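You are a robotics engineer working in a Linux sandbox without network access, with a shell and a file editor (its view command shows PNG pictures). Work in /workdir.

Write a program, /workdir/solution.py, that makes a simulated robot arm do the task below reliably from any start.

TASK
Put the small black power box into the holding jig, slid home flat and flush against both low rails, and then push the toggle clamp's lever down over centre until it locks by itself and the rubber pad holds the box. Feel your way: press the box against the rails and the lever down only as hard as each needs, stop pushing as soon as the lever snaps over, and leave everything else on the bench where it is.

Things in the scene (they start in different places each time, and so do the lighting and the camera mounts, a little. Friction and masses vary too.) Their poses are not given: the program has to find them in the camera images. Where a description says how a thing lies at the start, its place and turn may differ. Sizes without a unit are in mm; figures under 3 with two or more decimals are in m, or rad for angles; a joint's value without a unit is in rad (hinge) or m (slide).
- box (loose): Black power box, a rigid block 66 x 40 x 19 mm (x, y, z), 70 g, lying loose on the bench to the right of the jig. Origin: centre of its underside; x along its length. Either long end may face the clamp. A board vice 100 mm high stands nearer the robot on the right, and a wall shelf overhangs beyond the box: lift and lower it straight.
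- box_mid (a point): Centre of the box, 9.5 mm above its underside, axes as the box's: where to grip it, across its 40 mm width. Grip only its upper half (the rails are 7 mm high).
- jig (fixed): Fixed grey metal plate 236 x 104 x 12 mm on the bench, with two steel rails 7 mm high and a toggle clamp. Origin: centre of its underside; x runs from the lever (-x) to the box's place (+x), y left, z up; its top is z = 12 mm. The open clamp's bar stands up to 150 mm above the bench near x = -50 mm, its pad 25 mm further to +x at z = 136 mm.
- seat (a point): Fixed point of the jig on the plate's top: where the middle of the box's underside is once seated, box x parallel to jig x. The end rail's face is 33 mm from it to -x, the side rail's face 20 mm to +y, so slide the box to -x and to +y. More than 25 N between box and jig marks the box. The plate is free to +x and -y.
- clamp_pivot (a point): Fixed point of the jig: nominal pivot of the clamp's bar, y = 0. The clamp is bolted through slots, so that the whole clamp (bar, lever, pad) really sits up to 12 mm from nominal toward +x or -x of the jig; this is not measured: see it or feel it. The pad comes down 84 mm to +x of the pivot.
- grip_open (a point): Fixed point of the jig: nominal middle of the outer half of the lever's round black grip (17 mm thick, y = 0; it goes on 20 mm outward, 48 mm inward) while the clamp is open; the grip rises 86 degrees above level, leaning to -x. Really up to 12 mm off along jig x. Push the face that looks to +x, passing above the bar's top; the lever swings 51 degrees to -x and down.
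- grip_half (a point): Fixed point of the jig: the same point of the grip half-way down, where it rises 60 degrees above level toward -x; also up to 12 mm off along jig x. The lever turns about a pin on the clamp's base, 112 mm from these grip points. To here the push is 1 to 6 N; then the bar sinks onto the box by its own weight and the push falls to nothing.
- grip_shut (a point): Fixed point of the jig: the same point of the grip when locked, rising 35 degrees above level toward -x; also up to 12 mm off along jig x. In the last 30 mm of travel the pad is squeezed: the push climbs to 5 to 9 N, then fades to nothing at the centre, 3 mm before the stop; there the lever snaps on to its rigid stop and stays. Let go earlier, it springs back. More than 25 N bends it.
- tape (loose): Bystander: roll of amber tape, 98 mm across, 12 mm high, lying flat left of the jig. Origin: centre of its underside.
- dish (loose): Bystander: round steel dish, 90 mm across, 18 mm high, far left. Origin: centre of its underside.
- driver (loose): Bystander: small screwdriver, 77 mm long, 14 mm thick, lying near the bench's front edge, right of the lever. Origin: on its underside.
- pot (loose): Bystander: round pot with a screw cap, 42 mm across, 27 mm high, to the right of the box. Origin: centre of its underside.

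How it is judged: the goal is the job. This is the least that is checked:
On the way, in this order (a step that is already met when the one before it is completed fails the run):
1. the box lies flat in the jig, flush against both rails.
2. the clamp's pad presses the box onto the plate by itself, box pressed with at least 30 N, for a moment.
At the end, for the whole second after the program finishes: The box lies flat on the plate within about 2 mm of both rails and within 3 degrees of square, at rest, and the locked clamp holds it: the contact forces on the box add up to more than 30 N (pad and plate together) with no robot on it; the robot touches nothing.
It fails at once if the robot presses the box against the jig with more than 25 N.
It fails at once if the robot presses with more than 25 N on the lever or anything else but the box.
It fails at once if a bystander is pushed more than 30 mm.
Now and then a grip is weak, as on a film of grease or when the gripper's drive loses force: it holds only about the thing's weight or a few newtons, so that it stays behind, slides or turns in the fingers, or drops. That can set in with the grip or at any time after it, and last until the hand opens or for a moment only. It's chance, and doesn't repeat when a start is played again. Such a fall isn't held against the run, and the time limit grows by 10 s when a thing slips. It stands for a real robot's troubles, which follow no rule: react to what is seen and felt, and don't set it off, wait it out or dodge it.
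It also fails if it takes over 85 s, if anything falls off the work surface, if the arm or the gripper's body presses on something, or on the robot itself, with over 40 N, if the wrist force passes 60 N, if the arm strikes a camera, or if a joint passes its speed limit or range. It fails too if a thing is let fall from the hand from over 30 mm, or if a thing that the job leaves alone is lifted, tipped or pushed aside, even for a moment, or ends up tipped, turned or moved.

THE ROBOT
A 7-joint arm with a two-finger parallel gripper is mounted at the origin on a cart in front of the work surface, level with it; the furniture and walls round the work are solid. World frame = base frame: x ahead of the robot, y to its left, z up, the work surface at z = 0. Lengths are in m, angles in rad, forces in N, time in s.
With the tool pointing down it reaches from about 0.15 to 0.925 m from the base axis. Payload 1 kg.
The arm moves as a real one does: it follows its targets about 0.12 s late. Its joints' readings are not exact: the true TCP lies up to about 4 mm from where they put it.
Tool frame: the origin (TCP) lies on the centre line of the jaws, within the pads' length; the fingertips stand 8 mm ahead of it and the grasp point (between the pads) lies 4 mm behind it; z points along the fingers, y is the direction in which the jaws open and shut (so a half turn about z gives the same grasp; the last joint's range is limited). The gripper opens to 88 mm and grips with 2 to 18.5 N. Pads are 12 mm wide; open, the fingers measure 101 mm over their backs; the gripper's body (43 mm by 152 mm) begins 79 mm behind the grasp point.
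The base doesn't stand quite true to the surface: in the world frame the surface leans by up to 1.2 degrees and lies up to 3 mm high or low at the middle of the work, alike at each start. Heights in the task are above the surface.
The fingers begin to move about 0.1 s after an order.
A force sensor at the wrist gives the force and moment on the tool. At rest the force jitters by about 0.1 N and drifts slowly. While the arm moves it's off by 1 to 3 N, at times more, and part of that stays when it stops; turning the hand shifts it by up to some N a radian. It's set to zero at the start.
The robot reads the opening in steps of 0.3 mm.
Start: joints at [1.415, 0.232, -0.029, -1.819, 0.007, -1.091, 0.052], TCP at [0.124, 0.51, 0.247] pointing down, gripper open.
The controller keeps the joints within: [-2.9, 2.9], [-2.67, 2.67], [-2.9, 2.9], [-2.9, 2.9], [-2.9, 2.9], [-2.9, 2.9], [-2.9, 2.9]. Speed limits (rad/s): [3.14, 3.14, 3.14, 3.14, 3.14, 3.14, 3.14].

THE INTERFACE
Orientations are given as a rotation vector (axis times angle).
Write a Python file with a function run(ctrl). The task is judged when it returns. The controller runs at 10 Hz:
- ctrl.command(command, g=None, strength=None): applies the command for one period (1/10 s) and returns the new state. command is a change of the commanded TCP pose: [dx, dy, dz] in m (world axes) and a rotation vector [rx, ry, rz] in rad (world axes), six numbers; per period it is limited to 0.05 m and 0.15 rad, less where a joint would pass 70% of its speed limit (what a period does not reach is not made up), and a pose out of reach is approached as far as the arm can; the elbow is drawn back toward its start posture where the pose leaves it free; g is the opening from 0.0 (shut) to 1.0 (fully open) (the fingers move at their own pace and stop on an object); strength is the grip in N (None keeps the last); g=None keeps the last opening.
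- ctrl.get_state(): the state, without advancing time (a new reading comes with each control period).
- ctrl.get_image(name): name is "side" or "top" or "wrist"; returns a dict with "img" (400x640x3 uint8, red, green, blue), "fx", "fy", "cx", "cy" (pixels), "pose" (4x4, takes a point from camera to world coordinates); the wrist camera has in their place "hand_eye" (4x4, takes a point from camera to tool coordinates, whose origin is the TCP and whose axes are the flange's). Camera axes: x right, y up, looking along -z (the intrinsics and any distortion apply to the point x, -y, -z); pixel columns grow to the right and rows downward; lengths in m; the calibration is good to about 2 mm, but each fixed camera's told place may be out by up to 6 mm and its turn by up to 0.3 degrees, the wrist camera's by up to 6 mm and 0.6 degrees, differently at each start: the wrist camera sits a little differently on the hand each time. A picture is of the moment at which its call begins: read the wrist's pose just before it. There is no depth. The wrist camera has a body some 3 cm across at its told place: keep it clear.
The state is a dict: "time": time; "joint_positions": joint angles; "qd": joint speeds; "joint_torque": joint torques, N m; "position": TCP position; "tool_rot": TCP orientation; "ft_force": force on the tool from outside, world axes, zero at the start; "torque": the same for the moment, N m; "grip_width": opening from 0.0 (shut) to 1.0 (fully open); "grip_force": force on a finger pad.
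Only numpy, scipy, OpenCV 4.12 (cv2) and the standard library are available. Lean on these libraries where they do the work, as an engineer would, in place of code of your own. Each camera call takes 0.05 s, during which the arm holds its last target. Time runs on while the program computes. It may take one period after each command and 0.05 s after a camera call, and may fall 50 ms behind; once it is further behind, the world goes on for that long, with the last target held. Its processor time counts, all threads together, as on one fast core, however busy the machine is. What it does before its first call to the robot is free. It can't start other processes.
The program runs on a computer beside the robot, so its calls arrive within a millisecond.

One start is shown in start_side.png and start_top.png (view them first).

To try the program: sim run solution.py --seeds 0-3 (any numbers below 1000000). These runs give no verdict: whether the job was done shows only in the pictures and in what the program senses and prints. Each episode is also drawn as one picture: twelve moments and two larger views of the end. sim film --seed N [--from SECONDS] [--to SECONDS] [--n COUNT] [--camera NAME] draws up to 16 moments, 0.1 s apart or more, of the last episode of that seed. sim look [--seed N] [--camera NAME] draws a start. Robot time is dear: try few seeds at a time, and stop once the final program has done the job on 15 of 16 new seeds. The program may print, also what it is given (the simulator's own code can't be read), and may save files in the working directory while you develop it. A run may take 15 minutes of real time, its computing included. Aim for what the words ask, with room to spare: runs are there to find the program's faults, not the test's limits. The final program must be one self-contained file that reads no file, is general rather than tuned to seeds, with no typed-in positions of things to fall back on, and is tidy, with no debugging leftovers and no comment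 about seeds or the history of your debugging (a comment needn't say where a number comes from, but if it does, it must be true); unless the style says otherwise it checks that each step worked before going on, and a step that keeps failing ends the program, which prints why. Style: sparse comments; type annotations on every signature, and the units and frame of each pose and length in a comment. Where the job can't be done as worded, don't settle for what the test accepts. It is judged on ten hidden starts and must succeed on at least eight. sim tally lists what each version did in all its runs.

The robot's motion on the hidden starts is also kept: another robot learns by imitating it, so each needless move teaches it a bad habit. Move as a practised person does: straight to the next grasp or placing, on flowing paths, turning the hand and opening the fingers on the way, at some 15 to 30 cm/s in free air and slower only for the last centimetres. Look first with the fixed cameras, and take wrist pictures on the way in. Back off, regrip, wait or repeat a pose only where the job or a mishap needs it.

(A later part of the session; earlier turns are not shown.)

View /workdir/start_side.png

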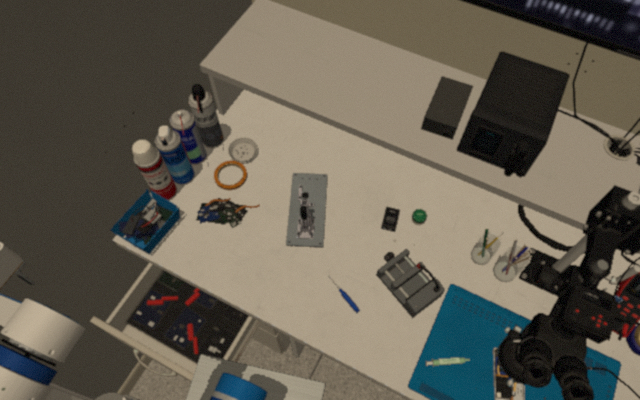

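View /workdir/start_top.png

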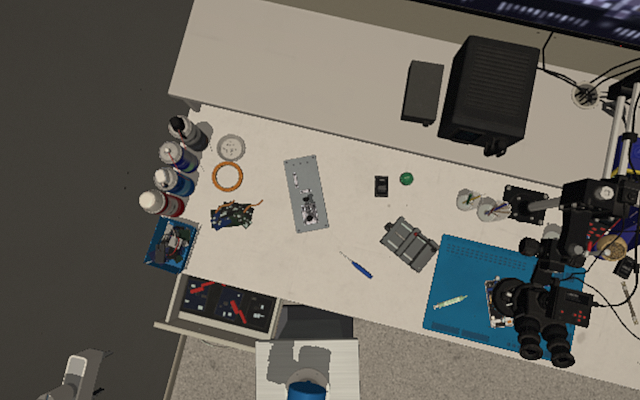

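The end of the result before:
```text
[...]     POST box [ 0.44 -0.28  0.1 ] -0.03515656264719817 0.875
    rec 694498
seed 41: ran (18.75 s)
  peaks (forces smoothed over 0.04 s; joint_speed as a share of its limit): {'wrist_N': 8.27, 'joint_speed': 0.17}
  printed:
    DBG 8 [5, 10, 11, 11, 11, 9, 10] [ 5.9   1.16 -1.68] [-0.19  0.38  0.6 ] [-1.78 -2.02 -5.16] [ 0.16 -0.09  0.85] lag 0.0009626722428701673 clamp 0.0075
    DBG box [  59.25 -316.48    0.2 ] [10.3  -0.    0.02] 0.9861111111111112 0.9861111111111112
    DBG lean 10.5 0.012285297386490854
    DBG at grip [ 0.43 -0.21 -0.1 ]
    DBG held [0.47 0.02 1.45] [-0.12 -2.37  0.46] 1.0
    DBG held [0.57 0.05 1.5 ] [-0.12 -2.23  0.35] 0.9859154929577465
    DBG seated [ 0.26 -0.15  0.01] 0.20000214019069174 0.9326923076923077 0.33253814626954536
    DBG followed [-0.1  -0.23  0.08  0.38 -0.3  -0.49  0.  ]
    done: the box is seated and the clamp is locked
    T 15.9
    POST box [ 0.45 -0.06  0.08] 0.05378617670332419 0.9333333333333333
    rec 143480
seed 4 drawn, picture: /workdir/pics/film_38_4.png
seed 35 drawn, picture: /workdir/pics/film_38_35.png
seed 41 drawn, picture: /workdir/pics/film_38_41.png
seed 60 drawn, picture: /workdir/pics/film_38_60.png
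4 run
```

```bash
cd /workdir; cp solution.py solution_dbg.py; sed -i "/print('DBG/d" solution.py; grep -c DBG solution.py; awk 'length>120{print FNR": "length}' solution.py; python3 -m pyflakes solution.py 2>&1 | head -3; sed -n '1,/^class Job/p' solution.py | head -420
```

```bash
cd /workdir; sed -n '421,$p' solution.py
```

```text
0
"""Seat the power box in the jig and lock the toggle clamp on it.

Lengths are in m, angles in rad, forces in N. A pose is a 4x4 matrix taking points from a
thing's own frame to the frame named beside it. "World" is the base frame as the joints read it.
"""
from dataclasses import dataclass, replace
from typing import Any, Callable, Iterator, Sequence

import cv2
import numpy as np
from scipy.optimize import least_squares, linprog
from scipy.spatial.transform import Rotation

Array = np.ndarray
Leg = tuple[Array, float, float]  # tool pose to go to, speed (m/s), rounding of its corner (m)
MM = 1e-3
DEG = np.pi / 180
PERIOD = 0.1  # s

# Box frame, m.
BOX = np.array([66, 40, 19]) * MM
BOX_SECTIONS = MM * np.array([  # its rounded outline: height, and how far in from the full size
    [0, 2.3], [0.7, 0.5], [2.5, -0.2], [16.5, -0.2], [18.3, 0.5], [19, 2.3]])
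GRIP_HEIGHT = 10.5 * MM  # fingertips above the underside

# Jig frame, m.
PLATE = np.array([236, 104, 12]) * MM
SEAT = np.array([45, 0, 12]) * MM
RAILS = np.array([[3.5, 12, -17.5, 17.5], [23, 72, 20, 28.5]]) * MM  # x from, to, y from, to
RAIL_TOP = 19 * MM
MARKS = MM * np.array([  # the plate's holes, then the rails' screw heads
    [110, 43, 12], [110, -43, 12], [-110, 43, 12], [-110, -43, 12],
    [98, 22, 12], [98, 0, 12], [98, -22, 12],
    [7.5, 12, 20], [7.5, -12, 20], [29, 24.3, 20], [65, 24.3, 20]])
SMALL_HOLES = (4, 5, 6)  # among the marks
SET_DOWN = SEAT + np.array([5, -4, 0]) * MM
LOW_CARRY, HIGH_CARRY = 27 * MM, 85 * MM  # the box's underside; at the second the camera is over the shelf

# Clamp at its nominal place: jig frame, m; the lever's angle is its rise above -x, rad.
LEVER_PIN = np.array([-83, 0, 48]) * MM
LEVER_ARM, GRIP_RADIUS = 112 * MM, 8.5 * MM
LEVER_OPEN, LEVER_SHUT = 86 * DEG, 35 * DEG
OPEN_PAD = np.array([-33.5, 0, 136]) * MM
PAD_RADIUS, PAD_THICKNESS = 9.5 * MM, 12 * MM
SHELF_HEIGHT = 0.2  # above the bench, m

# Tool frame, m.
STROKE = 88 * MM
TIP_AHEAD, TIP_HALF_WIDTH = 8 * MM, 5.5 * MM
PAD_CORNERS = np.array([[4.7, 44.6, 6], [4.7, -43.8, 6]]) * MM  # of the open fingers, as the camera sees them
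BODY_HALF, BODY_SPAN = np.array([21.5, 76]) * MM, (-83 * MM, -150 * MM)
CAMERA_RADIUS = 18 * MM
READY_GAP = 56 * MM
LONGEST_EXPOSURE = 0.03  # s
LOOK_AHEAD = 15 * DEG  # lean that brings the whole jig into the wrist camera's view

FAST, SIGHTING, CARRY, SLOW = 0.29, 0.25, 0.2, 0.06  # m/s
ACCELERATION = 0.7  # m/s^2
TURN_RADIUS = 0.2  # m of path that one rad of turn counts for
STIFFNESS = np.array([1500, 800, 4500])  # of the arm along the jig's axes, N/m
GRIP_FORCE, TOUCH_FORCE, FORCE_LIMIT = 16.0, 1.5, 14.0  # N
ATTEMPTS = 5


class Failure(Exception):
    """The job cannot go on."""


class Unseen(Failure):
    """The pictures do not show what was sought."""


class Mishap(Exception):
    """The box has to be gripped again; it should lie near `self.near` (pose, jig frame)."""

    def __init__(self, why: str, near: Array) -> None:
        super().__init__(why)
        self.near = near


# ---------------------------------------------------------------- geometry

def frame(at: Sequence[float] = (0, 0, 0), turn: Sequence[float] = (0, 0, 0)) -> Array:
    """Pose from a position (m) and a rotation vector (rad)."""
    pose = np.eye(4)
    pose[:3, :3] = cv2.Rodrigues(np.array(turn, float))[0]
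    pose[:3, 3] = at
    return pose


def nudged(pose: Array, change: Array) -> Array:
    """The pose shifted (m) and turned (rad) along its own axes."""
    return pose @ frame(change[:3], change[3:6])


def change_between(start: Array, end: Array) -> Array:
    """The shift (m) and turn (rad) that nudge one pose to another."""
    step = inv(start) @ end
    return np.r_[step[:3, 3], Rotation.from_matrix(step[:3, :3]).as_rotvec()]


def spread(millimetres: Sequence[float], degrees: Sequence[float]) -> Array:
    """How far a pose may be out, along (m) and about (rad) its axes."""
    return np.r_[np.multiply(millimetres, MM), np.multiply(degrees, DEG)]


def apply(pose: Array, points: Array) -> Array:
    return np.asarray(points) @ pose[:3, :3].T + pose[:3, 3]


def inv(pose: Array) -> Array:
    return np.linalg.inv(pose)


def heading(pose: Array) -> float:
    return float(np.arctan2(pose[1, 0], pose[0, 0]))


def hand_down(at: Sequence[float], yaw: float = 0.0, lean: float = 0.0) -> Array:
    """Tool pose with the TCP at `at` (m), pointing down, the wrist leaning to -x by `lean` (rad)."""
    return frame(at, (0, 0, yaw)) @ frame(turn=(0, -lean, 0)) @ frame(turn=(np.pi, 0, 0))


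def raised(pose: Array, height: float) -> Array:
    """The pose moved up by `height` (m) along the z of the frame it is given in."""
    return frame((0, 0, height)) @ pose


def corners(xs: Sequence[float], ys: Sequence[float], zs: Sequence[float]) -> Array:
    return np.array([[x, y, z] for x in xs for y in ys for z in zs])


BOX_HULL = np.concatenate([corners(*zip(inset - BOX[:2] / 2, BOX[:2] / 2 - inset), [z]) for z, inset in BOX_SECTIONS])


def ground_height(points: Array) -> Array:
    """Height (m) of the bench, plate or rail under each point (jig frame)."""
    x, y, _ = points.T
    ground = np.where((abs(x) < PLATE[0] / 2) & (abs(y) < PLATE[1] / 2), PLATE[2], 0.0)
    for x0, x1, y0, y1 in RAILS:
        ground[(x > x0) & (x < x1) & (y > y0) & (y < y1)] = RAIL_TOP
    return ground


def resting_pose(x: float, y: float, yaw: float) -> Array:
    """Pose in which the box comes to rest over (x, y) on the bench, plate and rails (jig frame)."""
    level = frame((x, y, 0), (0, 0, yaw))
    reach = BOX[:2] / 2 - 1.5 * MM
    sole = corners(np.linspace(-1, 1, 17) * reach[0], np.linspace(-1, 1, 13) * reach[1], [0])
    ground = ground_height(apply(level, sole))
    if np.ptp(ground) == 0:
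        return raised(level, ground[0])
    plane = np.c_[np.ones(len(sole)), sole[:, :2]]
    z, slope_x, slope_y = linprog([1, 0, 0], A_ub=-plane, b_ub=-ground, bounds=(None, None)).x
    return level @ frame((0, 0, z), np.arctan([slope_y, -slope_x, 0]))


def resting_poses(near: Array, reach: float) -> Iterator[Array]:
    """The ways the box could rest within `reach` (m) of a pose (jig frame): by an edge, flat or propped up."""
    for offset in np.array([(0, 0), (0, -1), (0, 1), (1, 0), (-1, 0), (-1, 1)]) * reach:
        yield resting_pose(*(near[:2, 3] + offset), heading(near))


def rests_alike(first: Array, second: Array) -> bool:
    """Whether two box poses (jig frame) have about the same tilt and height."""
    return bool(np.all(abs(first[2] - second[2]) < (0.09, 0.15, 0.1, 3 * MM)))


def lever_axis(angle: float) -> Array:
    return np.array([-np.cos(angle), 0, np.sin(angle)])


def lever_face(angle: float) -> Array:
    """Outward normal of the pushed face, jig frame."""
    return np.array([np.sin(angle), 0, np.cos(angle)])


# ---------------------------------------------------------------- vision

@dataclass
class View:
    """One picture, by a camera fixed to a carrier: the tool, or the world itself."""
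    colour: Array  # log brightness
    grey: Array  # log brightness
    clear: Array  # 1 where no finger is in the way
    lens: Array  # 3x3, camera frame to homogeneous pixels
    mount: Array  # the camera's pose, carrier frame
    carrier: Array  # world
    motion: Array  # of the carrier, along and about its own axes, m/s and rad/s
    lag: float = 0.0  # by which motion blur makes the picture older than the carrier's pose, s

    def matrix(self, pose: Array) -> Array:
        """3x4 projection for points in the frame whose world pose is given."""
        return self.lens @ (inv(nudged(self.carrier, -self.lag * self.motion) @ self.mount) @ pose)[:3]

    def carried_matrix(self) -> Array:
        """3x4 projection for points in the carrier's frame."""
        return self.lens @ inv(self.mount)[:3]


def make_view(picture: dict, mount: Array, carrier: Array, motion: Array) -> View:
    levels = np.log(np.arange(256, dtype=np.float32) + 8)
    image = np.ascontiguousarray(picture["img"])
    grey = cv2.LUT(cv2.GaussianBlur(cv2.cvtColor(image, cv2.COLOR_RGB2GRAY), (0, 0), 0.6), levels)
    lens = np.array([[picture["fx"], 0, -picture["cx"]], [0, -picture["fy"], -picture["cy"]], [0, 0, -1]])
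    return View(cv2.LUT(image, levels), grey, np.ones_like(grey), lens, mount, carrier, motion)


def mask_fingers(view: View, gap: float) -> None:
    """Mark what the fingers hide in a wrist picture, `gap` (m) apart."""
    finger = MM * np.r_[corners((-7, 9), (-2, 9), [10]), corners((-13, 15), (-2, 25), [-70])]
    carriage = MM * corners((-15, 17), (0, 55), (-55, -80))
    for part in (finger, carriage):
        for side in (1, -1):
            pixels = project(view.carried_matrix(), (part + [0, gap / 2, 0]) * [1, side, 1])
            cv2.fillConvexPoly(view.clear, cv2.convexHull(pixels.astype(np.int32)), 0)


def project(matrix: Array, points: Array) -> Array:
    seen = points @ matrix[:, :3].T + matrix[:, 3]
    return seen[..., :2] / seen[..., 2:]


def sample(image: Array, pixels: Array) -> Array:
    """Image values at an (n, m, 2) array of pixels; 0 outside the picture."""
    return cv2.remap(image, pixels.astype(np.float32), None, cv2.INTER_LINEAR)


def plan_grid(view: View, plane: Array, half: Sequence[float], cell: float) -> tuple[Array, tuple[int, int]]:
    """Homography to pixels from a grid of `cell` (m) centred on a plane (world pose), and its size."""
    nx, ny = (int(round(h / cell)) for h in half)
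    to_plane = np.array([[cell, 0, -nx * cell], [0, cell, -ny * cell], [0, 0, 0], [0, 0, 1]])
    return view.matrix(plane) @ to_plane, (2 * nx + 1, 2 * ny + 1)


def warp(image: Array, grid: tuple[Array, tuple[int, int]]) -> Array:
    return cv2.warpPerspective(image, *grid, flags=cv2.INTER_LINEAR | cv2.WARP_INVERSE_MAP)


def rectangle_score(plan: Array, size: Array, dark: bool) -> Array:
    """How well all four sides of a rectangle (size in cells) show around each cell."""
    score = np.ones(plan.shape[:2], np.float32)
    cap = 0.8 if dark else 0.15
    for axis in (0, 1):
        slope = np.clip(cv2.Sobel(plan, cv2.CV_32F, 1 - axis, axis, scale=0.25), -cap, cap) / cap
        run = int(0.85 * size[1 - axis]) | 1
        slope = cv2.blur(slope, (run, 1) if axis else (1, run))
        for side in (1, -1):
            edge = np.maximum(side * slope, 0) if dark else np.sqrt(cv2.transform(slope ** 2, np.ones((1, 3)) / 3))
            score *= np.roll(edge, -side * int(round(size[axis] / 2)), axis=1 - axis)
    return score ** 0.25


def find_rectangle(view: View, plane: Array, reach: float, size: Array, dark: bool,
                   yaws: Array, cell: float) -> tuple[Array, float]:
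    """World pose and score of the best rectangle (size in m) within `reach` (m) of a plane's origin."""
    best, best_score = plane, 0.0
    margin = np.ceil(size / 2 / cell).astype(int) + 2
    for yaw in yaws:
        turned = plane @ frame(turn=(0, 0, yaw))
        plan = warp(view.grey if dark else view.colour, plan_grid(view, turned, reach + margin * cell, cell))
        scores = rectangle_score(plan, size / cell, dark)[margin[1]:-margin[1], margin[0]:-margin[0]]
        _, score, _, peak = cv2.minMaxLoc(scores)
        if score > best_score:
            shift = (np.array(peak) - np.array(scores.shape[::-1]) // 2) * cell
            best, best_score = turned @ frame((*shift, 0)), score
    return best, best_score


def find_jig(view: View) -> tuple[Array, float]:
    """World pose and score of the jig, sought where the camera looks at the bench."""
    origin, axis = view.mount[:3, 3], view.mount[:3, 2]
    plane = frame(origin - axis * (origin[2] - PLATE[2]) / axis[2])
    top, _ = find_rectangle(view, plane, 0.25, PLATE[:2], False, np.arange(-44, 45, 4) * DEG, 4 * MM)
    top, score = find_rectangle(view, top, 0.01, PLATE[:2], False, np.arange(-3, 4) * DEG, 2 * MM)
    return raised(top, -PLATE[2]), score


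def find_box(view: View, plane: Array, reach: float, turn: float, cell: float) -> tuple[Array, float]:
    """World pose and score of the box's dark outline, within `turn` (rad) of a plane's heading."""
    size = BOX[:2] + [1 * MM, 2 * MM]
    rough, _ = find_rectangle(view, plane, reach, size, True, np.arange(-turn, turn + 1e-6, 7.5 * DEG), cell)
    return find_rectangle(view, rough, 2 * cell, size, True, np.arange(-4, 5, 2) * DEG, cell / 2)


def find_shelf(view: View, jig: Array) -> Array:
    """World pose of the shelf's front edge, a thin dark band: y along it, x into the shelf."""
    cell, half = 2 * MM, (0.14, 0.18)
    best, best_score = None, 0.15
    for yaw in np.arange(-30, 31) * DEG:
        plane = frame((jig[0, 3] + half[0], jig[1, 3] - 0.08, SHELF_HEIGHT), (0, 0, yaw))
        plan = warp(view.grey, plan_grid(view, plane, half, cell))[::4]
        band = np.median(np.minimum(plan[:, :-8], plan[:, 8:]) - plan[:, 4:-4], axis=0)
        if band.max() > best_score:
            best, best_score = plane @ frame(((band.argmax() + 5.5) * cell - half[0], 0, 0)), band.max()
    if best is None:
        raise Unseen("the shelf's edge is not to be seen")
    return best


def find_marks(view: View, jig: Array, reach: float) -> tuple[Array, Array]:
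    """Indices and pixels of the jig's dark round marks, sought within `reach` (m) as a pattern."""
    cell, ring = 0.6 * MM, 9
    grid = plan_grid(view, raised(jig, PLATE[2]), PLATE[:2] / 2 + reach + 6 * MM, cell)
    plan = cv2.GaussianBlur(warp(view.grey, grid), (0, 0), 1.3)
    expected, earlier = (cv2.perspectiveTransform(project(seen.matrix(jig), MARKS)[None], inv(grid[0]))[0]
                         for seen in (view, replace(view, lag=view.lag + LONGEST_EXPOSURE / 2)))
    smear = np.clip(np.round(np.median(earlier - expected, axis=0)), -ring, ring).astype(int)
    expected = np.round(expected).astype(int)
    spots = np.zeros_like(plan)
    for stretch in (0 * smear, smear):  # a mark is darker than all of a rim round it, or round its blurred streak
        inside = cv2.line(np.zeros((4 * ring + 3,) * 2, np.uint8), 2 * ring + 1 - stretch, 2 * ring + 1 + stretch,
                          1, 2 * ring)
        rim = inside - cv2.erode(inside, cv2.getStructuringElement(cv2.MORPH_CROSS, (3, 3)))
        spots = np.maximum(spots, (cv2.erode(plan, rim) - plan) * (cv2.erode(warp(view.clear, grid), rim) > 0.99))

    def window(image: Array, centre: Array, half: int) -> Array:
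        return cv2.getRectSubPix(image, (2 * half + 1,) * 2, (float(centre[0]), float(centre[1])))

    span = int(reach / cell)
    loose = cv2.blur(cv2.dilate(np.minimum(spots, 0.4), np.ones((5, 5))), (5, 5))
    shift = np.array(cv2.minMaxLoc(sum(window(loose, e, span) for e in expected))[3]) - span
    found, cells = [], []
    for index, centre in enumerate(expected + shift):
        _, depth, _, peak = cv2.minMaxLoc(window(spots, centre, 4))
        if depth > 0.08:
            centre = centre + peak - 4
            blob = cv2.moments(np.maximum(window(spots, centre, ring) - 0.4 * depth, 0))
            found.append(index)
            cells.append(centre - ring + np.array([blob["m10"], blob["m01"]]) / blob["m00"])
    if len(found) < 3:
        return np.zeros(0, int), np.zeros((0, 2))
    return np.array(found), cv2.perspectiveTransform(np.array([cells]), grid[0])[0]


def streak_times(view: View, jig: Array, indices: Array, pixels: Array) -> list[float]:
    """The exposure (s) as told by each small hole: how much longer it shows along the motion than across it."""
    times = []
    for index, pixel in zip(indices, pixels):
        if index not in SMALL_HOLES:
            continue
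        to_pixels, size = plan_grid(view, jig @ frame(MARKS[index]), (9 * MM, 9 * MM), 0.5 * MM)
        track = np.array([project(replace(view, lag=lag).matrix(jig), MARKS[index]) for lag in (0, 0.01)])
        start, end, centre = cv2.perspectiveTransform(np.r_[track, [pixel]][None], inv(to_pixels))[0]
        along = (end - start) / 0.01  # cells per second
        speed = np.hypot(*along)
        if speed < 200:
            continue
        to_pixels[:, 2] += to_pixels[:, :2] @ (centre - np.array(size) // 2)
        patch = np.exp(warp(view.grey, (to_pixels, size)))
        dark = np.median(patch) - patch
        blob = cv2.moments(np.maximum(dark - 0.25 * dark.max(), 0))
        scatter = np.array([[blob["mu20"], blob["mu11"]], [blob["mu11"], blob["mu02"]]]) / (blob["m00"] + 1e-9)
        excess = 2 * along @ scatter @ along / speed ** 2 - np.trace(scatter)
        times.append(min(np.sqrt(12 * max(excess, 0)) / speed, LONGEST_EXPOSURE))
    return times


def find_pad_corners(views: list[View]) -> Array:
    """Pixels of the open pads' tips. Over several pictures only the pads stay black."""
    still = np.exp(np.max([view.grey for view in views], axis=0))
    zoom, found = 4, []
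    for side, corner in zip((1, -1), project(views[0].carried_matrix(), PAD_CORNERS)):
        for half in (26, 5):
            patch = cv2.getRectSubPix(still, (2 * half + 1,) * 2, tuple(np.round(corner)))
            black = np.percentile(patch, 2)
            level = 1.6 * black if half > 5 else (black + patch[half, half - 4 * side]) / 2
            dark = cv2.resize(patch, None, fx=zoom, fy=zoom, interpolation=cv2.INTER_CUBIC) <= level
            _, labels, stats, _ = cv2.connectedComponentsWithStats(dark.astype(np.uint8))
            cells = np.argwhere(labels == 1 + stats[1:, cv2.CC_STAT_AREA].argmax())[:, ::-1]
            outward = cells @ [-side, -0.7]
            tip = cells[outward > outward.max() - 1.5].mean(axis=0)
            corner = np.round(corner) - half + (tip + 0.5) / zoom - 0.5
        found.append(corner)
    return np.array(found)


def outline(matrix: Array, body: Array) -> tuple[Array, Array]:
    """Points along the silhouette of a convex body, and their outward normals in the picture."""
    pixels = project(matrix, body)
    hull = cv2.convexHull(pixels.astype(np.float32), returnPoints=False).ravel()
    points, normals = [], []
    for a, b in zip(hull, np.roll(hull, -1)):
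        along = pixels[b] - pixels[a]
        length = np.hypot(*along) + 1e-9
        count = int(length / 4.5 + 0.5)
        points.append(body[a] + np.linspace(0, 1, count + 2)[1:-1, None] * (body[b] - body[a]))
        normals.append(np.tile([along[1] / length, -along[0] / length], (count, 1)))
    return np.concatenate(points), np.concatenate(normals)


def find_clamp_shift(views: list[View], jig: Array) -> float:
    """How far the clamp sits from nominal along jig x (m), from its black grip and pad."""
    circle = np.arange(0, 360, 30) * DEG
    ball = np.array([[np.cos(a) * np.cos(b), np.sin(a) * np.cos(b), np.sin(b)] for a in circle for b in circle])
    grip = np.concatenate([LEVER_PIN + (LEVER_ARM + d) * lever_axis(LEVER_OPEN) + GRIP_RADIUS * ball
                           for d in (-40 * MM, 12 * MM)])
    pad = OPEN_PAD + [[side * PAD_THICKNESS / 2, PAD_RADIUS * np.cos(a), PAD_RADIUS * np.sin(a)]
                      for a in circle for side in (1, -1)]
    shifts = np.arange(-20, 20.1, 0.5) * MM
    score = np.zeros(len(shifts))
    for view in views:
        matrix = view.matrix(jig)
        for body in (grip, pad):
            points, normals = outline(matrix, body)
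            pixels = project(matrix, points + shifts[:, None, None] * [1, 0, 0])
            step = sample(view.grey, pixels + 1.5 * normals) - sample(view.grey, pixels - 1.5 * normals)
            score += (np.clip(step, 0, 1.2) * (sample(view.clear, pixels + 1.5 * normals) > 0.99)).sum(axis=1)
    if score.max() < 1.3 * np.median(score) + 10:
        raise Unseen("the open clamp is not to be seen")
    return float(shifts[score.argmax()])


def fit_box(view: View, matrix: Array, guess: Array, doubt: Array) -> tuple[Array, float]:
    """Fit the box's silhouette; returns its pose and the share of the visible outline that agrees.

    Poses are in the frame that `matrix` projects into the view; `doubt` is the guess's spread.
    """
    scaled, share = np.zeros(6), 0.0
    for reach in (12, 6, 3, 2):  # pixels
```

```text
        posed = matrix @ nudged(guess, scaled * doubt)
        points, normals = outline(posed, BOX_HULL)
        pixels = project(posed, points)
        steps = np.arange(-reach - 1.5, reach + 1.6, 0.5)
        probes = pixels[:, None] + steps[:, None] * normals[:, None]
        profile = sample(view.grey, probes)
        rise = profile[:, 4:] - profile[:, :-4]
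        beside_peak = abs(steps[1:-1] - steps[2 + rise.argmax(axis=1), None]) <= 1.5
        slope = (np.exp(profile[:, 2:]) - np.exp(profile[:, :-2])) * beside_peak
        weight = np.maximum(slope - 0.4 * slope.max(axis=1, keepdims=True), 0) + 1e-9
        edges = pixels + (weight @ steps[1:-1] / weight.sum(axis=1))[:, None] * normals
        visible = sample(view.clear, probes).min(axis=1) > 0.99
        found = visible & (rise.max(axis=1) > 0.25)
        if found.sum() < 15:
            return guess, 0.0

        def misfit(trial: Array) -> Array:
            return ((project(matrix @ nudged(guess, trial * doubt), points) - edges) * normals).sum(axis=1)[found]

        scaled = least_squares(lambda x: np.r_[np.arcsinh(2 * misfit(x)) / 2, x], scaled, method="lm", ftol=1e-3).x
        share = (abs(misfit(scaled)) < 1.2).sum() / visible.sum()
    return nudged(guess, scaled * doubt), float(share)


class Scene:
    """What is known of the jig, the shelf and the wrist camera's mount."""

    def __init__(self, jig: Array, shelf: Array, mount: Array) -> None:
        self.jig = self.rough_jig = jig  # world
        self.shelf = self.rough_shelf = shelf  # world
        self.mount = self.told_mount = mount  # tool frame
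        self.lag = 0.0  # of the wrist pictures, s
        self.clamp_shift = 0.0  # along jig x, m
        self.pad_pixels = np.zeros((0, 2))
        self.sightings: list[tuple[View, Array, Array]] = []
        self.exposures: list[float] = []  # s
        self.change = np.zeros(13)  # from the rough jig pose, the told mount and half the exposure

    def note_marks(self, view: View, reach: float) -> None:
        indices, pixels = find_marks(view, self.jig, reach)
        if len(indices):
            self.sightings.append((view, indices, pixels))
            self.exposures += streak_times(view, self.jig, indices, pixels)

    def adjust(self) -> None:
        """Fit the jig's pose and the camera's mount and lag to all marks and fingertips seen so far."""
        if sum(len(indices) for _, indices, _ in self.sightings) < 15:
            raise Unseen("the wrist camera does not find the jig's holes")
        doubt = np.r_[spread((10, 10, 5), (0.6, 0.6, 2)), spread((4, 4, 4), (0.5, 0.5, 0.5)), 0.0015]
        lag = np.percentile(self.exposures or [LONGEST_EXPOSURE / 3], 40) / 2
        views = [view for view, indices, _ in self.sightings for _ in indices]
        to_tool, motion = inv(np.array([view.carrier for view in views])), np.array([view.motion for view in views])
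        marks = MARKS[np.concatenate([indices for _, indices, _ in self.sightings])]
        seen = np.concatenate([pixels for _, _, pixels in self.sightings] + [self.pad_pixels])
        weight = np.r_[np.where(marks[:, 2] > PLATE[2] + MM, 1.0, 2.0), 4.0, 4.0][:, None]

        def misfit(scaled: Array) -> Array:
            change = scaled * doubt
            world = apply(nudged(self.rough_jig, change[:6]), marks)
            tool = np.einsum("nij,nj->ni", to_tool[:, :3, :3], world) + to_tool[:, :3, 3]
            tool += (lag + change[12]) * (motion[:, :3] + np.cross(motion[:, 3:], tool))
            matrix = views[0].lens @ inv(nudged(self.told_mount, change[6:]))[:3]
            return project(matrix, np.r_[tool, PAD_CORNERS]) - seen

        scaled = self.change / doubt
        for soften in (np.asarray, np.arcsinh):
            scaled = least_squares(lambda x: np.r_[soften(weight * misfit(x)).ravel(), x], scaled,
                                   method="lm", ftol=1e-4).x
        error = np.hypot(*misfit(scaled).T)
        if np.median(error) > 2 or error[-2:].max() > 3:
            raise Unseen("the wrist pictures do not agree on the jig and the fingertips")
        self.change = scaled * doubt
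        self.jig = nudged(self.rough_jig, self.change[:6])
        self.mount, self.lag = nudged(self.told_mount, self.change[6:]), lag + self.change[12]
        self.shelf = frame(self.jig[:3, 3] - self.rough_jig[:3, 3]) @ self.rough_shelf

    def jig_in(self, view: View) -> Array:
        """The jig's world pose by the marks in one picture, which cancels the errors of that picture's pose."""
        indices, pixels = find_marks(view, self.jig, 4 * MM)
        matrix, doubt = view.matrix(self.jig), spread((2, 2, 2), (0.1, 0.1, 0.3))

        def misfit(scaled: Array) -> Array:
            off = project(matrix @ nudged(np.eye(4), scaled * doubt), MARKS[indices]) - pixels
            return np.r_[np.arcsinh(2 * off).ravel(), scaled]

        return nudged(self.jig, least_squares(misfit, np.zeros(6), method="lm").x * doubt)

    def calibrated(self, views: list[View]) -> list[View]:
        """Wrist views with the camera's mount and lag as last fitted."""
        return [replace(view, mount=self.mount, lag=self.lag) for view in views]

    def shelf_gap(self, tools: Array) -> float:
        """Least distance (m) from the shelf to the camera or the hand's body over tool poses (jig frame)."""
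        parts = np.c_[np.r_[corners(*zip(-BODY_HALF, BODY_HALF), BODY_SPAN), [self.told_mount[:3, 3]]], np.ones(9)]
        seen = inv(self.shelf) @ self.jig @ tools @ parts.T
        return (np.maximum(-seen[:, 0], seen[:, 2]) - np.r_[np.zeros(8), CAMERA_RADIUS]).min()

    def clamp_gap(self, tools: Array) -> float:
        """Least distance (m) from the open clamp to the hand's body over tool poses (jig frame)."""
        front, top = OPEN_PAD[0] + PAD_THICKNESS / 2, OPEN_PAD[2] + PAD_RADIUS
        clamp = corners(front + self.clamp_shift - np.arange(4) * 25 * MM, (-PAD_RADIUS, PAD_RADIUS), [top])
        seen = inv(tools)[:, :2] @ np.c_[clamp, np.ones(len(clamp))].T
        return np.linalg.norm(np.maximum(abs(seen) - BODY_HALF[:, None], 0), axis=1).min()


# ---------------------------------------------------------------- motion

def plan(start: Array, start_speed: float, legs: list[Leg], end_speed: float) -> Array:
    """One tool pose per period along straight legs with rounded corners, in the legs' own frame."""
    flip = hand_down((0, 0, 0))[:3, :3]
    ends = np.array([start] + [leg[0] for leg in legs])
    knots = np.c_[ends[:, :3, 3], TURN_RADIUS * Rotation.from_matrix(ends[:, :3, :3] @ flip).as_euler("ZYX")]
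    lengths = np.linalg.norm(np.diff(knots, axis=0), axis=1) + 1e-9
    t = (1 - np.cos(np.linspace(0, np.pi, 25)[1:, None])) / 2
    points, limits, used = [knots[:1]], [[max(start_speed, 0.01)]], 0.0
    for i, (_, speed, rounding) in enumerate(legs):
        corner, previous = knots[i + 1], points[-1][-1]
        rounding = min(rounding, lengths[i] - used, 0.7 * lengths[i + 1]) if i + 1 < len(legs) else 0.0
        entry = corner + (knots[i] - corner) * rounding / lengths[i]
        points.append(previous + t * (entry - previous))
        limits.append(np.full(len(t), speed))
        if rounding > 0.1 * MM:
            out = corner + (knots[i + 2] - corner) * rounding / lengths[i + 1]
            points.append((1 - t) ** 2 * entry + 2 * t * (1 - t) * corner + t ** 2 * out)
            bend = np.linalg.norm(entry + out - 2 * corner) + 1e-9
            cornering = min(speed, legs[i + 1][1], rounding * np.sqrt(2 * ACCELERATION / bend))
            limits.append(np.full(len(t), cornering))
        used = rounding
    path, speeds = np.concatenate(points), np.concatenate(limits)
    steps = np.linalg.norm(np.diff(path, axis=0), axis=1) + 1e-9
    speeds[-1] = end_speed
    gain = 2 * ACCELERATION * np.r_[0, np.cumsum(steps)]
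    squares = np.minimum.accumulate(speeds ** 2 - gain) + gain
    speeds = np.sqrt(abs(np.minimum.accumulate((squares + gain)[::-1])[::-1] - gain))
    times = np.r_[0, np.cumsum(2 * steps / (speeds[1:] + speeds[:-1] + 1e-9))]
    ticks = np.linspace(0, times[-1], max(1, round(times[-1] / PERIOD)) + 1)[1:]
    rows = np.array([np.interp(ticks, times, column) for column in path.T]).T
    poses = np.tile(np.eye(4), (len(rows), 1, 1))
    poses[:, :3, 3] = rows[:, :3]
    poses[:, :3, :3] = Rotation.from_euler("ZYX", rows[:, 3:] / TURN_RADIUS).as_matrix() @ flip
    return poses


class Arm:
    """The robot, with its commanded and measured tool poses in the world frame."""

    def __init__(self, ctrl: Any) -> None:
        self.ctrl = ctrl
        self.state = ctrl.get_state()
        self.target = self.pose
        self.speed = 0.0  # as ordered, m/s
        self.motion = np.zeros(6)  # measured, along and about the tool's axes, m/s and rad/s
        self.opening = STROKE  # as ordered, m

    @property
    def pose(self) -> Array:
        return frame(self.state["position"], self.state["tool_rot"])

    @property
    def gap(self) -> float:
        return self.state["grip_width"] * STROKE

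    @property
    def force(self) -> Array:
        return np.asarray(self.state["ft_force"])

    def step(self, target: Array) -> None:
        shift = target[:3, 3] - self.target[:3, 3]
        turn = Rotation.from_matrix(target[:3, :3] @ self.target[:3, :3].T).as_rotvec()
        before, then = self.pose, self.state["time"]
        self.state = self.ctrl.command(np.r_[shift, turn], g=self.opening / STROKE, strength=GRIP_FORCE)
        self.target, self.speed = target, float(np.linalg.norm(shift)) / PERIOD
        self.motion = change_between(before, self.pose) / (self.state["time"] - then)

    def wait_for(self, done: Callable[[], bool], periods: int) -> None:
        for _ in range(periods):
            if done():
                return
            self.step(self.target)


# ---------------------------------------------------------------- the job

def grasp_pose(box: Array, lean: float) -> Array:
    """Tool pose in the box frame; higher than usual if the box (jig frame) lies right beside the plate."""
    under_fingers = corners((-8 * MM, 8 * MM), np.outer((1, -1), (21, 29, 37)).ravel() * MM, [GRIP_HEIGHT])
    tips = apply(box, under_fingers)
    height = GRIP_HEIGHT + max((ground_height(tips) + MM - tips[:, 2]).max(), 0)
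    return hand_down((0, 0, height + TIP_HALF_WIDTH * np.sin(lean)), lean=lean) @ frame((0, 0, -TIP_AHEAD))


def seat_error(box: Array) -> float:
    """Widest gap (m) along either rail, or rise of a corner, for a box pose (jig frame)."""
    sole = corners(*zip(-BOX[:2] / 2, BOX[:2] / 2), [0])
    return abs(apply(box, sole) - SEAT - sole).max()


class Job:
    def __init__(self, ctrl: Any) -> None:
        self.ctrl = ctrl
        self.arm = Arm(ctrl)
        picture = ctrl.get_image("wrist")
        self.first_view = make_view(picture, np.asarray(picture["hand_eye"]), self.arm.pose, self.arm.motion)
        self.scene, self.box = self.survey()  # where the box last rested, jig frame
        self.grasp = grasp_pose(self.box, 0)  # the tool in the box frame
        self.carry_height = LOW_CARRY  # m

    def survey(self) -> tuple[Scene, Array]:
        """Find the jig, the shelf and the box (jig frame) with a fixed camera."""
        for name in ("top", "side"):
            picture = self.ctrl.get_image(name)
            view = make_view(picture, np.asarray(picture["pose"]), np.eye(4), np.zeros(6))
            jig, jig_score = find_jig(view)
            right_of_jig = frame(jig[:3, 3] + [0, -0.24, 0.8 * BOX[2]], (0, 0, heading(jig)))
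            box, box_score = find_box(view, right_of_jig, 0.18, 82.5 * DEG, 3 * MM)
            if jig_score > 0.5 and box_score > 0.35:
                scene, box = Scene(jig, find_shelf(view, jig), self.first_view.mount), inv(jig) @ box
                return scene, resting_pose(*box[:2, 3], heading(box))
        raise Unseen("the fixed cameras do not show the jig and the box")

    def look(self) -> View:
        arm = self.arm
        arm.state = self.ctrl.get_state()
        view = make_view(self.ctrl.get_image("wrist"), self.scene.mount, arm.pose, arm.motion)
        mask_fingers(view, arm.gap)
        return self.scene.calibrated([view])[0]

    def tool(self) -> Array:
        """The tool's measured pose, jig frame."""
        return inv(self.scene.jig) @ self.arm.pose

    def held_box(self) -> Array:
        """The gripped box's pose, jig frame."""
        return self.tool() @ inv(self.grasp)

    def force(self) -> Array:
        """The force on the tool along the jig's axes, N."""
        return self.arm.force @ self.scene.jig[:3, :3]

    def holding(self) -> bool:
        return abs(self.arm.gap - BOX[1]) < 3 * MM

    def travel(self, legs: list[Leg], end_speed: float = 0.0) -> Iterator[int]:
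        """Move through free air (jig frame), easing onto new fits of the jig; yields the periods left."""
        jig, calm = self.scene.jig, self.arm.force
        poses = plan(inv(jig) @ self.arm.target, self.arm.speed, legs, end_speed)
        for i, pose in enumerate(poses):
            jig = nudged(jig, 0.5 * change_between(jig, self.scene.jig))
            self.arm.step(jig @ pose)
            if np.linalg.norm(self.arm.force - calm) > FORCE_LIMIT:
                self.arm.step(jig @ poses[max(i - 3, 0)])
                raise Failure("the hand met something on its way")
            yield len(poses) - 1 - i

    def move(self, legs: list[Leg], end_speed: float = 0.0) -> None:
        for _ in self.travel(legs, end_speed):
            pass

    def carry_legs(self, grasp: Array, height: float) -> list[Leg]:
        """From the box's place up to `height` (m), round the open clamp, to just over the plate (jig frame)."""
        goal = frame(SET_DOWN) @ grasp
        over_goal = raised(goal, height - SET_DOWN[2])
        lifted = raised(self.box @ grasp, height - self.box[2, 3])
        corner = over_goal.copy()
        corner[0, 3] -= max(self.scene.clamp_gap(over_goal[None]) - 14 * MM, 0)
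        corner[1, 3] = -(BODY_HALF[1] + PAD_RADIUS + 16 * MM)
        to_corner, to_goal = (pose[:2, 3] - lifted[:2, 3] for pose in (corner, over_goal))
        cuts_corner = to_corner[0] > 0 and to_corner[0] * to_goal[1] > to_corner[1] * to_goal[0]
        detour = [(corner, CARRY, 0.03)] if cuts_corner and lifted[1, 3] < -BODY_HALF[1] else []
        return [(lifted, CARRY, 0.4 * height), *detour, (over_goal, CARRY, 0.35 * height),
                (raised(goal, 6 * MM), CARRY, 0), (raised(goal, 2.5 * MM), SLOW, 0)]

    def choose_grasp(self) -> float:
        """Lean and lift the hand as little as clears the shelf and the clamp; returns the room lacking (m)."""
        def lack(tools: Array) -> float:
            return max(12 * MM - self.scene.shelf_gap(tools), 2 * (8 * MM - self.scene.clamp_gap(tools)), 0)

        least = np.inf
        for height, penalty in ((LOW_CARRY, 0), (HIGH_CARRY, 2 * MM)):
            for lean in np.arange(0, 20, 1.5) * DEG:
                grasp = grasp_pose(self.box, lean)
                ends = np.array([raised(box @ grasp, up) for box in (self.box, frame(SEAT)) for up in (0, 0.03)])
                cost = lack(ends) + penalty
                if cost < least:
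                    cost = max(cost, lack(plan(ends[0], 0, self.carry_legs(grasp, height), 0)) + penalty)
                if cost < least:
                    self.grasp, self.carry_height, least = grasp, height, cost
        return least

    def locate_box(self, near: Array, reach: float, turn: float) -> None:
        """Find the resting box with the wrist camera, within `reach` (m) and `turn` (rad) of a pose (jig frame)."""
        view, jig = self.look(), self.scene.jig
        height = resting_pose(*near[:2, 3], heading(near))[2, 3] + 0.7 * BOX[2]
        plane = jig @ frame((*near[:2, 3], height), (0, 0, heading(near)))
        rough = inv(jig) @ find_box(view, plane, reach, turn, 3 * MM)[0]
        fits, tried = [], []
        for guess in resting_poses(rough, 7 * MM):
            if any(rests_alike(guess, other) for other in tried):
                continue
            tried.append(guess)
            flat = guess[2, 2] > np.cos(DEG)
            doubt = spread((10, 10, 0.3), (0.1, 0.1, 10)) if flat else spread((10, 10, 0.7), (2, 2, 10))
            box, share = fit_box(view, view.matrix(jig), guess, doubt)
            supported = any(rests_alike(box, other) for other in resting_poses(box, 3 * MM))
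            fits.append((share - 0.12 * (not flat) - 0.2 * (not supported), box))
        score, box = max(fits, key=lambda fit: fit[0])
        if score < 0.5:
            raise Unseen("the wrist camera does not find the box")
        self.box = box

    def reach_in(self, speed: float) -> None:
        """Swing in, pass over the jig at `speed` (m/s) and sink toward the box, measuring on the way."""
        arm, scene = self.arm, self.scene
        self.choose_grasp()
        grip = self.box @ self.grasp
        x, y, z = grip[:3, 3]
        yaw = 0.7 * heading(grip) + 0.3 * heading(self.tool())
        legs = [(hand_down((np.clip(x, -0.08, -0.03), 0.04, 0.245), yaw, LOOK_AHEAD), FAST, 0.22),
                (raised(grip, max(0.15, 0.24 + 0.35 * y) - z), speed, 0.07),
                (raised(grip, 0.06), speed, 0)]
        views, last = [], np.full(3, np.inf)
        for left in self.travel(legs, end_speed=min(speed, 0.12)):
            at = self.tool()[:3, 3]
            if left == 3 or (left > 4 and at[1] < 0.17 and np.linalg.norm(at - last) > 0.055):
                views.append(self.look())
                scene.note_marks(views[-1], 22 * MM)
                last = at
            elif left == 2:
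                scene.pad_pixels = find_pad_corners([self.first_view, *views])
                scene.adjust()
                arm.opening = READY_GAP
            elif left == 1:
                scene.clamp_shift = find_clamp_shift(scene.calibrated(views), scene.jig)
        self.locate_box(self.box, 15 * MM, 7.5 * DEG)

    def look_again(self, near: Array) -> None:
        """Let go, rise over where the box should lie (jig frame) and find it."""
        calm = self.force()
        while self.holding() and self.held_box()[2, 3] > 20 * MM and (self.force() - calm)[2] < 3:
            self.arm.step(raised(self.arm.target, -3 * MM))
        self.release()
        here = inv(self.scene.jig) @ self.arm.target
        above = frame((*near[:2, 3], max(0.07, self.carry_height)), (0, 0, heading(near))) @ self.grasp
        self.move([(raised(here, max(0.06 - here[2, 3], 0.01)), CARRY, 0.03), (above, CARRY, 0)])
        self.locate_box(near, 50 * MM, 45 * DEG)

    def pick(self) -> None:
        arm = self.arm
        if self.choose_grasp() > 10 * MM:
            raise Failure("no grasp keeps the hand clear of both the shelf and the clamp")
        arm.opening = READY_GAP
        self.move([(self.box @ raised(self.grasp, 0.035), CARRY, 0.015),
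                   (self.box @ raised(self.grasp, 0.012), CARRY, 0), (self.box @ self.grasp, SLOW, 0)])
        arm.opening = 0.0
        arm.wait_for(lambda: arm.gap < BOX[1] + 1.5 * MM or arm.state["grip_force"] > 0.8 * GRIP_FORCE, 10)
        if not self.holding():
            raise Mishap("the fingers did not close on the box", self.box)

    def release(self) -> None:
        self.arm.opening = READY_GAP
        if self.holding():
            self.arm.wait_for(lambda: self.arm.gap > BOX[1] + 6 * MM, 15)

    def carry(self) -> None:
        """Carry the box to the jig, checking that it stays in the fingers and sighting the jig from close by."""
        last_held, grasp = self.box, self.grasp
        for left in self.travel(self.carry_legs(grasp, self.carry_height), end_speed=0.015):
            if not self.holding():
                raise Mishap("the box slipped out of the fingers", last_held)
            if self.arm.state["grip_force"] > 0.05:
                last_held = self.held_box()
            if left in (4, 7):
                view = self.look()
                doubt = spread((5, 0.5, 3), (0.3, 5, 0.5))
                slip, share = fit_box(view, view.carried_matrix() @ inv(grasp), np.eye(4), doubt)
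                if share < 0.45 or abs(slip[2, 0]) > np.sin(8 * DEG) or slip[0, 3] < -4 * MM:
                    raise Mishap("the box does not sit in the fingers as gripped", last_held)
                self.grasp = frame(slip[:3, 3] * [-1, 0, -1]) @ grasp
                self.scene.note_marks(view, 10 * MM)
                self.scene.adjust()

    def seat(self) -> None:
        """Feel for the plate, slide to the end rail and along it to the side rail, then let go."""
        arm, calm = self.arm, self.force()
        inward = np.array([-1, 1, -1])  # along the jig's axes: toward end rail, side rail and plate
        overrun = np.array([3, 3, 2.5]) * MM  # a weak grip slides instead of pressing: go no further past the seat
        keep = np.zeros(3)  # N, on the faces already touched
        felt, to_go = np.zeros(3), inward * (SEAT - self.held_box()[:3, 3])
        for axis, push in ((2, 5.0), (0, 4.0), (1, 4.5)):  # N aimed at; a stage ends as soon as it is home
            for tick in range(25):
                wanted = keep.copy()
                wanted[axis] = push + 0.3 * max(tick - 12, 0)
                advance = 0.35 * (wanted - felt) / STIFFNESS * (wanted > 0)
                advance = np.clip(advance, -MM, np.array([1.2, 1.5, 0.5]) * MM * (to_go > -overrun))
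                arm.step(frame(self.scene.jig[:3, :3] @ (inward * advance)) @ arm.target)
                if axis == 2 and to_go[2] > 3 * MM:
                    calm = (calm + self.force()) / 2
                before = to_go[axis]
                felt, to_go = -inward * (self.force() - calm), inward * (SEAT - self.held_box()[:3, 3])
                if not self.holding() or np.linalg.norm(felt) > FORCE_LIMIT:
                    raise Mishap("the box slipped or jammed on its way home", self.held_box())
                friction = 0.4 * (np.maximum(felt, 0).sum() - max(felt[axis], 0))
                stopped = axis == 2 or (before - to_go[axis] < 0.15 * MM and to_go[axis] < 2.8 * MM)
                if (stopped and felt[axis] > TOUCH_FORCE + friction) or to_go[axis] < -overrun[axis]:
                    break
            keep[axis] = TOUCH_FORCE
        arm.opening = READY_GAP
        arm.step(frame(0.6 * (arm.pose - arm.target)[:3, 3]) @ arm.target)  # ease off as the fingers open
        self.release()

    def check_seated(self) -> None:
        """Start to rise from the box, and see that it lies home."""
        self.move([(raised(self.tool(), 0.035), CARRY, 0)], end_speed=0.15)
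        view = self.look()
        doubt = spread((5, 5, 0.2), (0.2, 0.2, 5))
        box, share = fit_box(view, view.matrix(self.scene.jig_in(view)), frame(SEAT), doubt)
        if share < 0.55 or seat_error(box) > 1.5 * MM:
            raise Mishap("the box does not lie flush against the rails", frame(SEAT))

    def load_jig(self) -> None:
        try:
            self.reach_in(SIGHTING)
        except Unseen as why:
            print(f"{why}: passing over the jig again, slowly")
            self.scene.sightings.clear()
            self.arm.opening = STROKE
            here = self.tool()
            self.move([(raised(here, 0.25 - here[2, 3]), FAST, 0.03), (hand_down((-0.06, 0.12, 0.25)), FAST, 0)])
            self.reach_in(SLOW)
        for attempt in range(1, ATTEMPTS + 1):
            try:
                self.pick()
                self.carry()
                self.seat()
                self.check_seated()
                return
            except Mishap as mishap:
                print(f"attempt {attempt}: {mishap}")
                if attempt < ATTEMPTS:
                    self.look_again(mishap.near)
        raise Failure("the box could not be seated")

    def push_pose(self, angle: float) -> Array:
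        """Tool pose (jig frame) in which the shut fingertips touch the lever standing at `angle`."""
        contact = LEVER_PIN + LEVER_ARM * lever_axis(angle) + GRIP_RADIUS * lever_face(angle)
        return hand_down(contact + [self.scene.clamp_shift + TIP_HALF_WIDTH, 0, TIP_AHEAD])

    def push_lever(self, angle: float) -> bool:
        """Follow the lever's arc from `angle` (rad); stops and returns True once the push peaks and fades."""
        calm, peak, last = self.force(), 0.0, 0.0
        while angle > LEVER_SHUT - 4 * DEG:
            angle -= np.interp(angle / DEG, (40, 45, 56, 84, 90), (0.6, 1.1, 3.2, 3.2, 2.2)) * DEG
            self.arm.step(self.scene.jig @ self.push_pose(angle))
            force = self.force() - calm
            push = force @ lever_face(angle)
            reached = angle + (self.tool() - self.push_pose(angle))[:3, 3] @ lever_face(angle) / LEVER_ARM
            if np.linalg.norm(force) > FORCE_LIMIT:
                break
            if reached < 50 * DEG:
                peak = max(peak, push)
            faded = push < 0.4 * peak and (push < 0.6 or push > last - 0.3)
            if peak > 2.5 and faded and reached < LEVER_SHUT + 7 * DEG:
                return True
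            last = push
        return False

    def close_clamp(self) -> None:
        angle = LEVER_OPEN + 4 * DEG
        start, here = self.push_pose(angle), inv(self.scene.jig) @ self.arm.target
        self.arm.opening = 0.0
        self.move([(raised(here, start[2, 3] + 8 * MM - here[2, 3]), FAST, 0.05), (start, FAST, 0)], end_speed=0.045)
        for attempt in range(1, ATTEMPTS + 1):
            snapped = self.push_lever(angle)
            # An unlocked lever springs back and follows the fingers as they leave.
            angle = LEVER_SHUT + 23 * DEG
            legs = [(self.push_pose(LEVER_SHUT + 11 * DEG), SLOW, 0.005), (self.push_pose(angle), CARRY, 0)]
            pushes = [self.force() @ lever_face(LEVER_SHUT) for _ in self.travel(legs)]
            if snapped and max(pushes[1:]) - pushes[-1] < 2.5:
                return
            print(f"push {attempt}: the lever did not lock")
        raise Failure("the clamp does not lock")


def run(ctrl: Any) -> None:
    cv2.setNumThreads(1)
    try:
        job = Job(ctrl)
        job.load_jig()
        job.close_clamp()
        print("done: the box is seated and the clamp is locked")
    except Failure as why:
        print(f"stopped: {why}")
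```

```bash
cd /workdir; python3 - <<'E'
s=open('solution.py').read()
def rep(a,b):
    global s
    assert s.count(a)==1,a
    s=s.replace(a,b)
rep("def plan(start","def plan_path(start");rep("poses = plan(inv","poses = plan_path(inv");rep("lack(plan(ends","lack(plan_path(ends")
rep("# Clamp at its nominal place:","# Clamp at the middle of its range:")
rep("How far the clamp sits from nominal along jig x (m)","How far the clamp sits from the middle of its range along jig x (m)")
rep("""frame(SEAT))

    def load_jig""","""frame(SEAT))
        print(f"box seated to within {seat_error(box) / MM:.1f} mm")

    def load_jig""")
rep("""                return True
            last""","""                print(f"lever snapped over after a push of {peak:.1f} N")
                return True
            last""")
rep("def lever_axis(angle: float) -> Array:\n",'def lever_axis(angle: float) -> Array:\n    """Direction from the pin to the grip, jig frame."""\n')
rep("def make_view(picture: dict, mount: Array, carrier: Array, motion: Array) -> View:\n",'def make_view(picture: dict, mount: Array, carrier: Array, motion: Array) -> View:\n    """The poses and the motion are as in View."""\n')
open('solution.py','w').write(s)
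E
awk 'length>120{print FNR": "length}' solution.py
./go 14,15 "
_s=Job.seat
def _t(s):
    global GRIP_FORCE
    GRIP_FORCE=2.0
    try: _s(s)
    finally: GRIP_FORCE=16.0
Job.seat=_t
"
```

```text
seed 14: ran (17.0 s, 0.05 s of it while the program computed)
  peaks (forces smoothed over 0.04 s; joint_speed as a share of its limit): {'wrist_N': 7.35, 'joint_speed': 0.19}
  printed:
    box seated to within 0.5 mm
    lever snapped over after a push of 7.7 N
    done: the box is seated and the clamp is locked
    T 14.05
    POST box [ 0.2  -0.33  0.11] -0.04376441546846999 0.8904109589041096
    rec 806548
seed 15: ran (25.8 s)
  peaks (forces smoothed over 0.04 s; joint_speed as a share of its limit): {'wrist_N': 10.33, 'joint_speed': 0.3}
  printed:
    attempt 1: the box slipped or jammed on its way home
    attempt 2: the box slipped or jammed on its way home
    box seated to within 0.4 mm
    lever snapped over after a push of 7.4 N
    done: the box is seated and the clamp is locked
    T 22.85
    POST box [ 0.35 -0.25  0.06] 0.017480082388229075 0.9066666666666666
    rec 182563
seed 14 drawn, picture: /workdir/pics/film_40_14.png
seed 15 drawn, picture: /workdir/pics/film_40_15.png
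2 run
```

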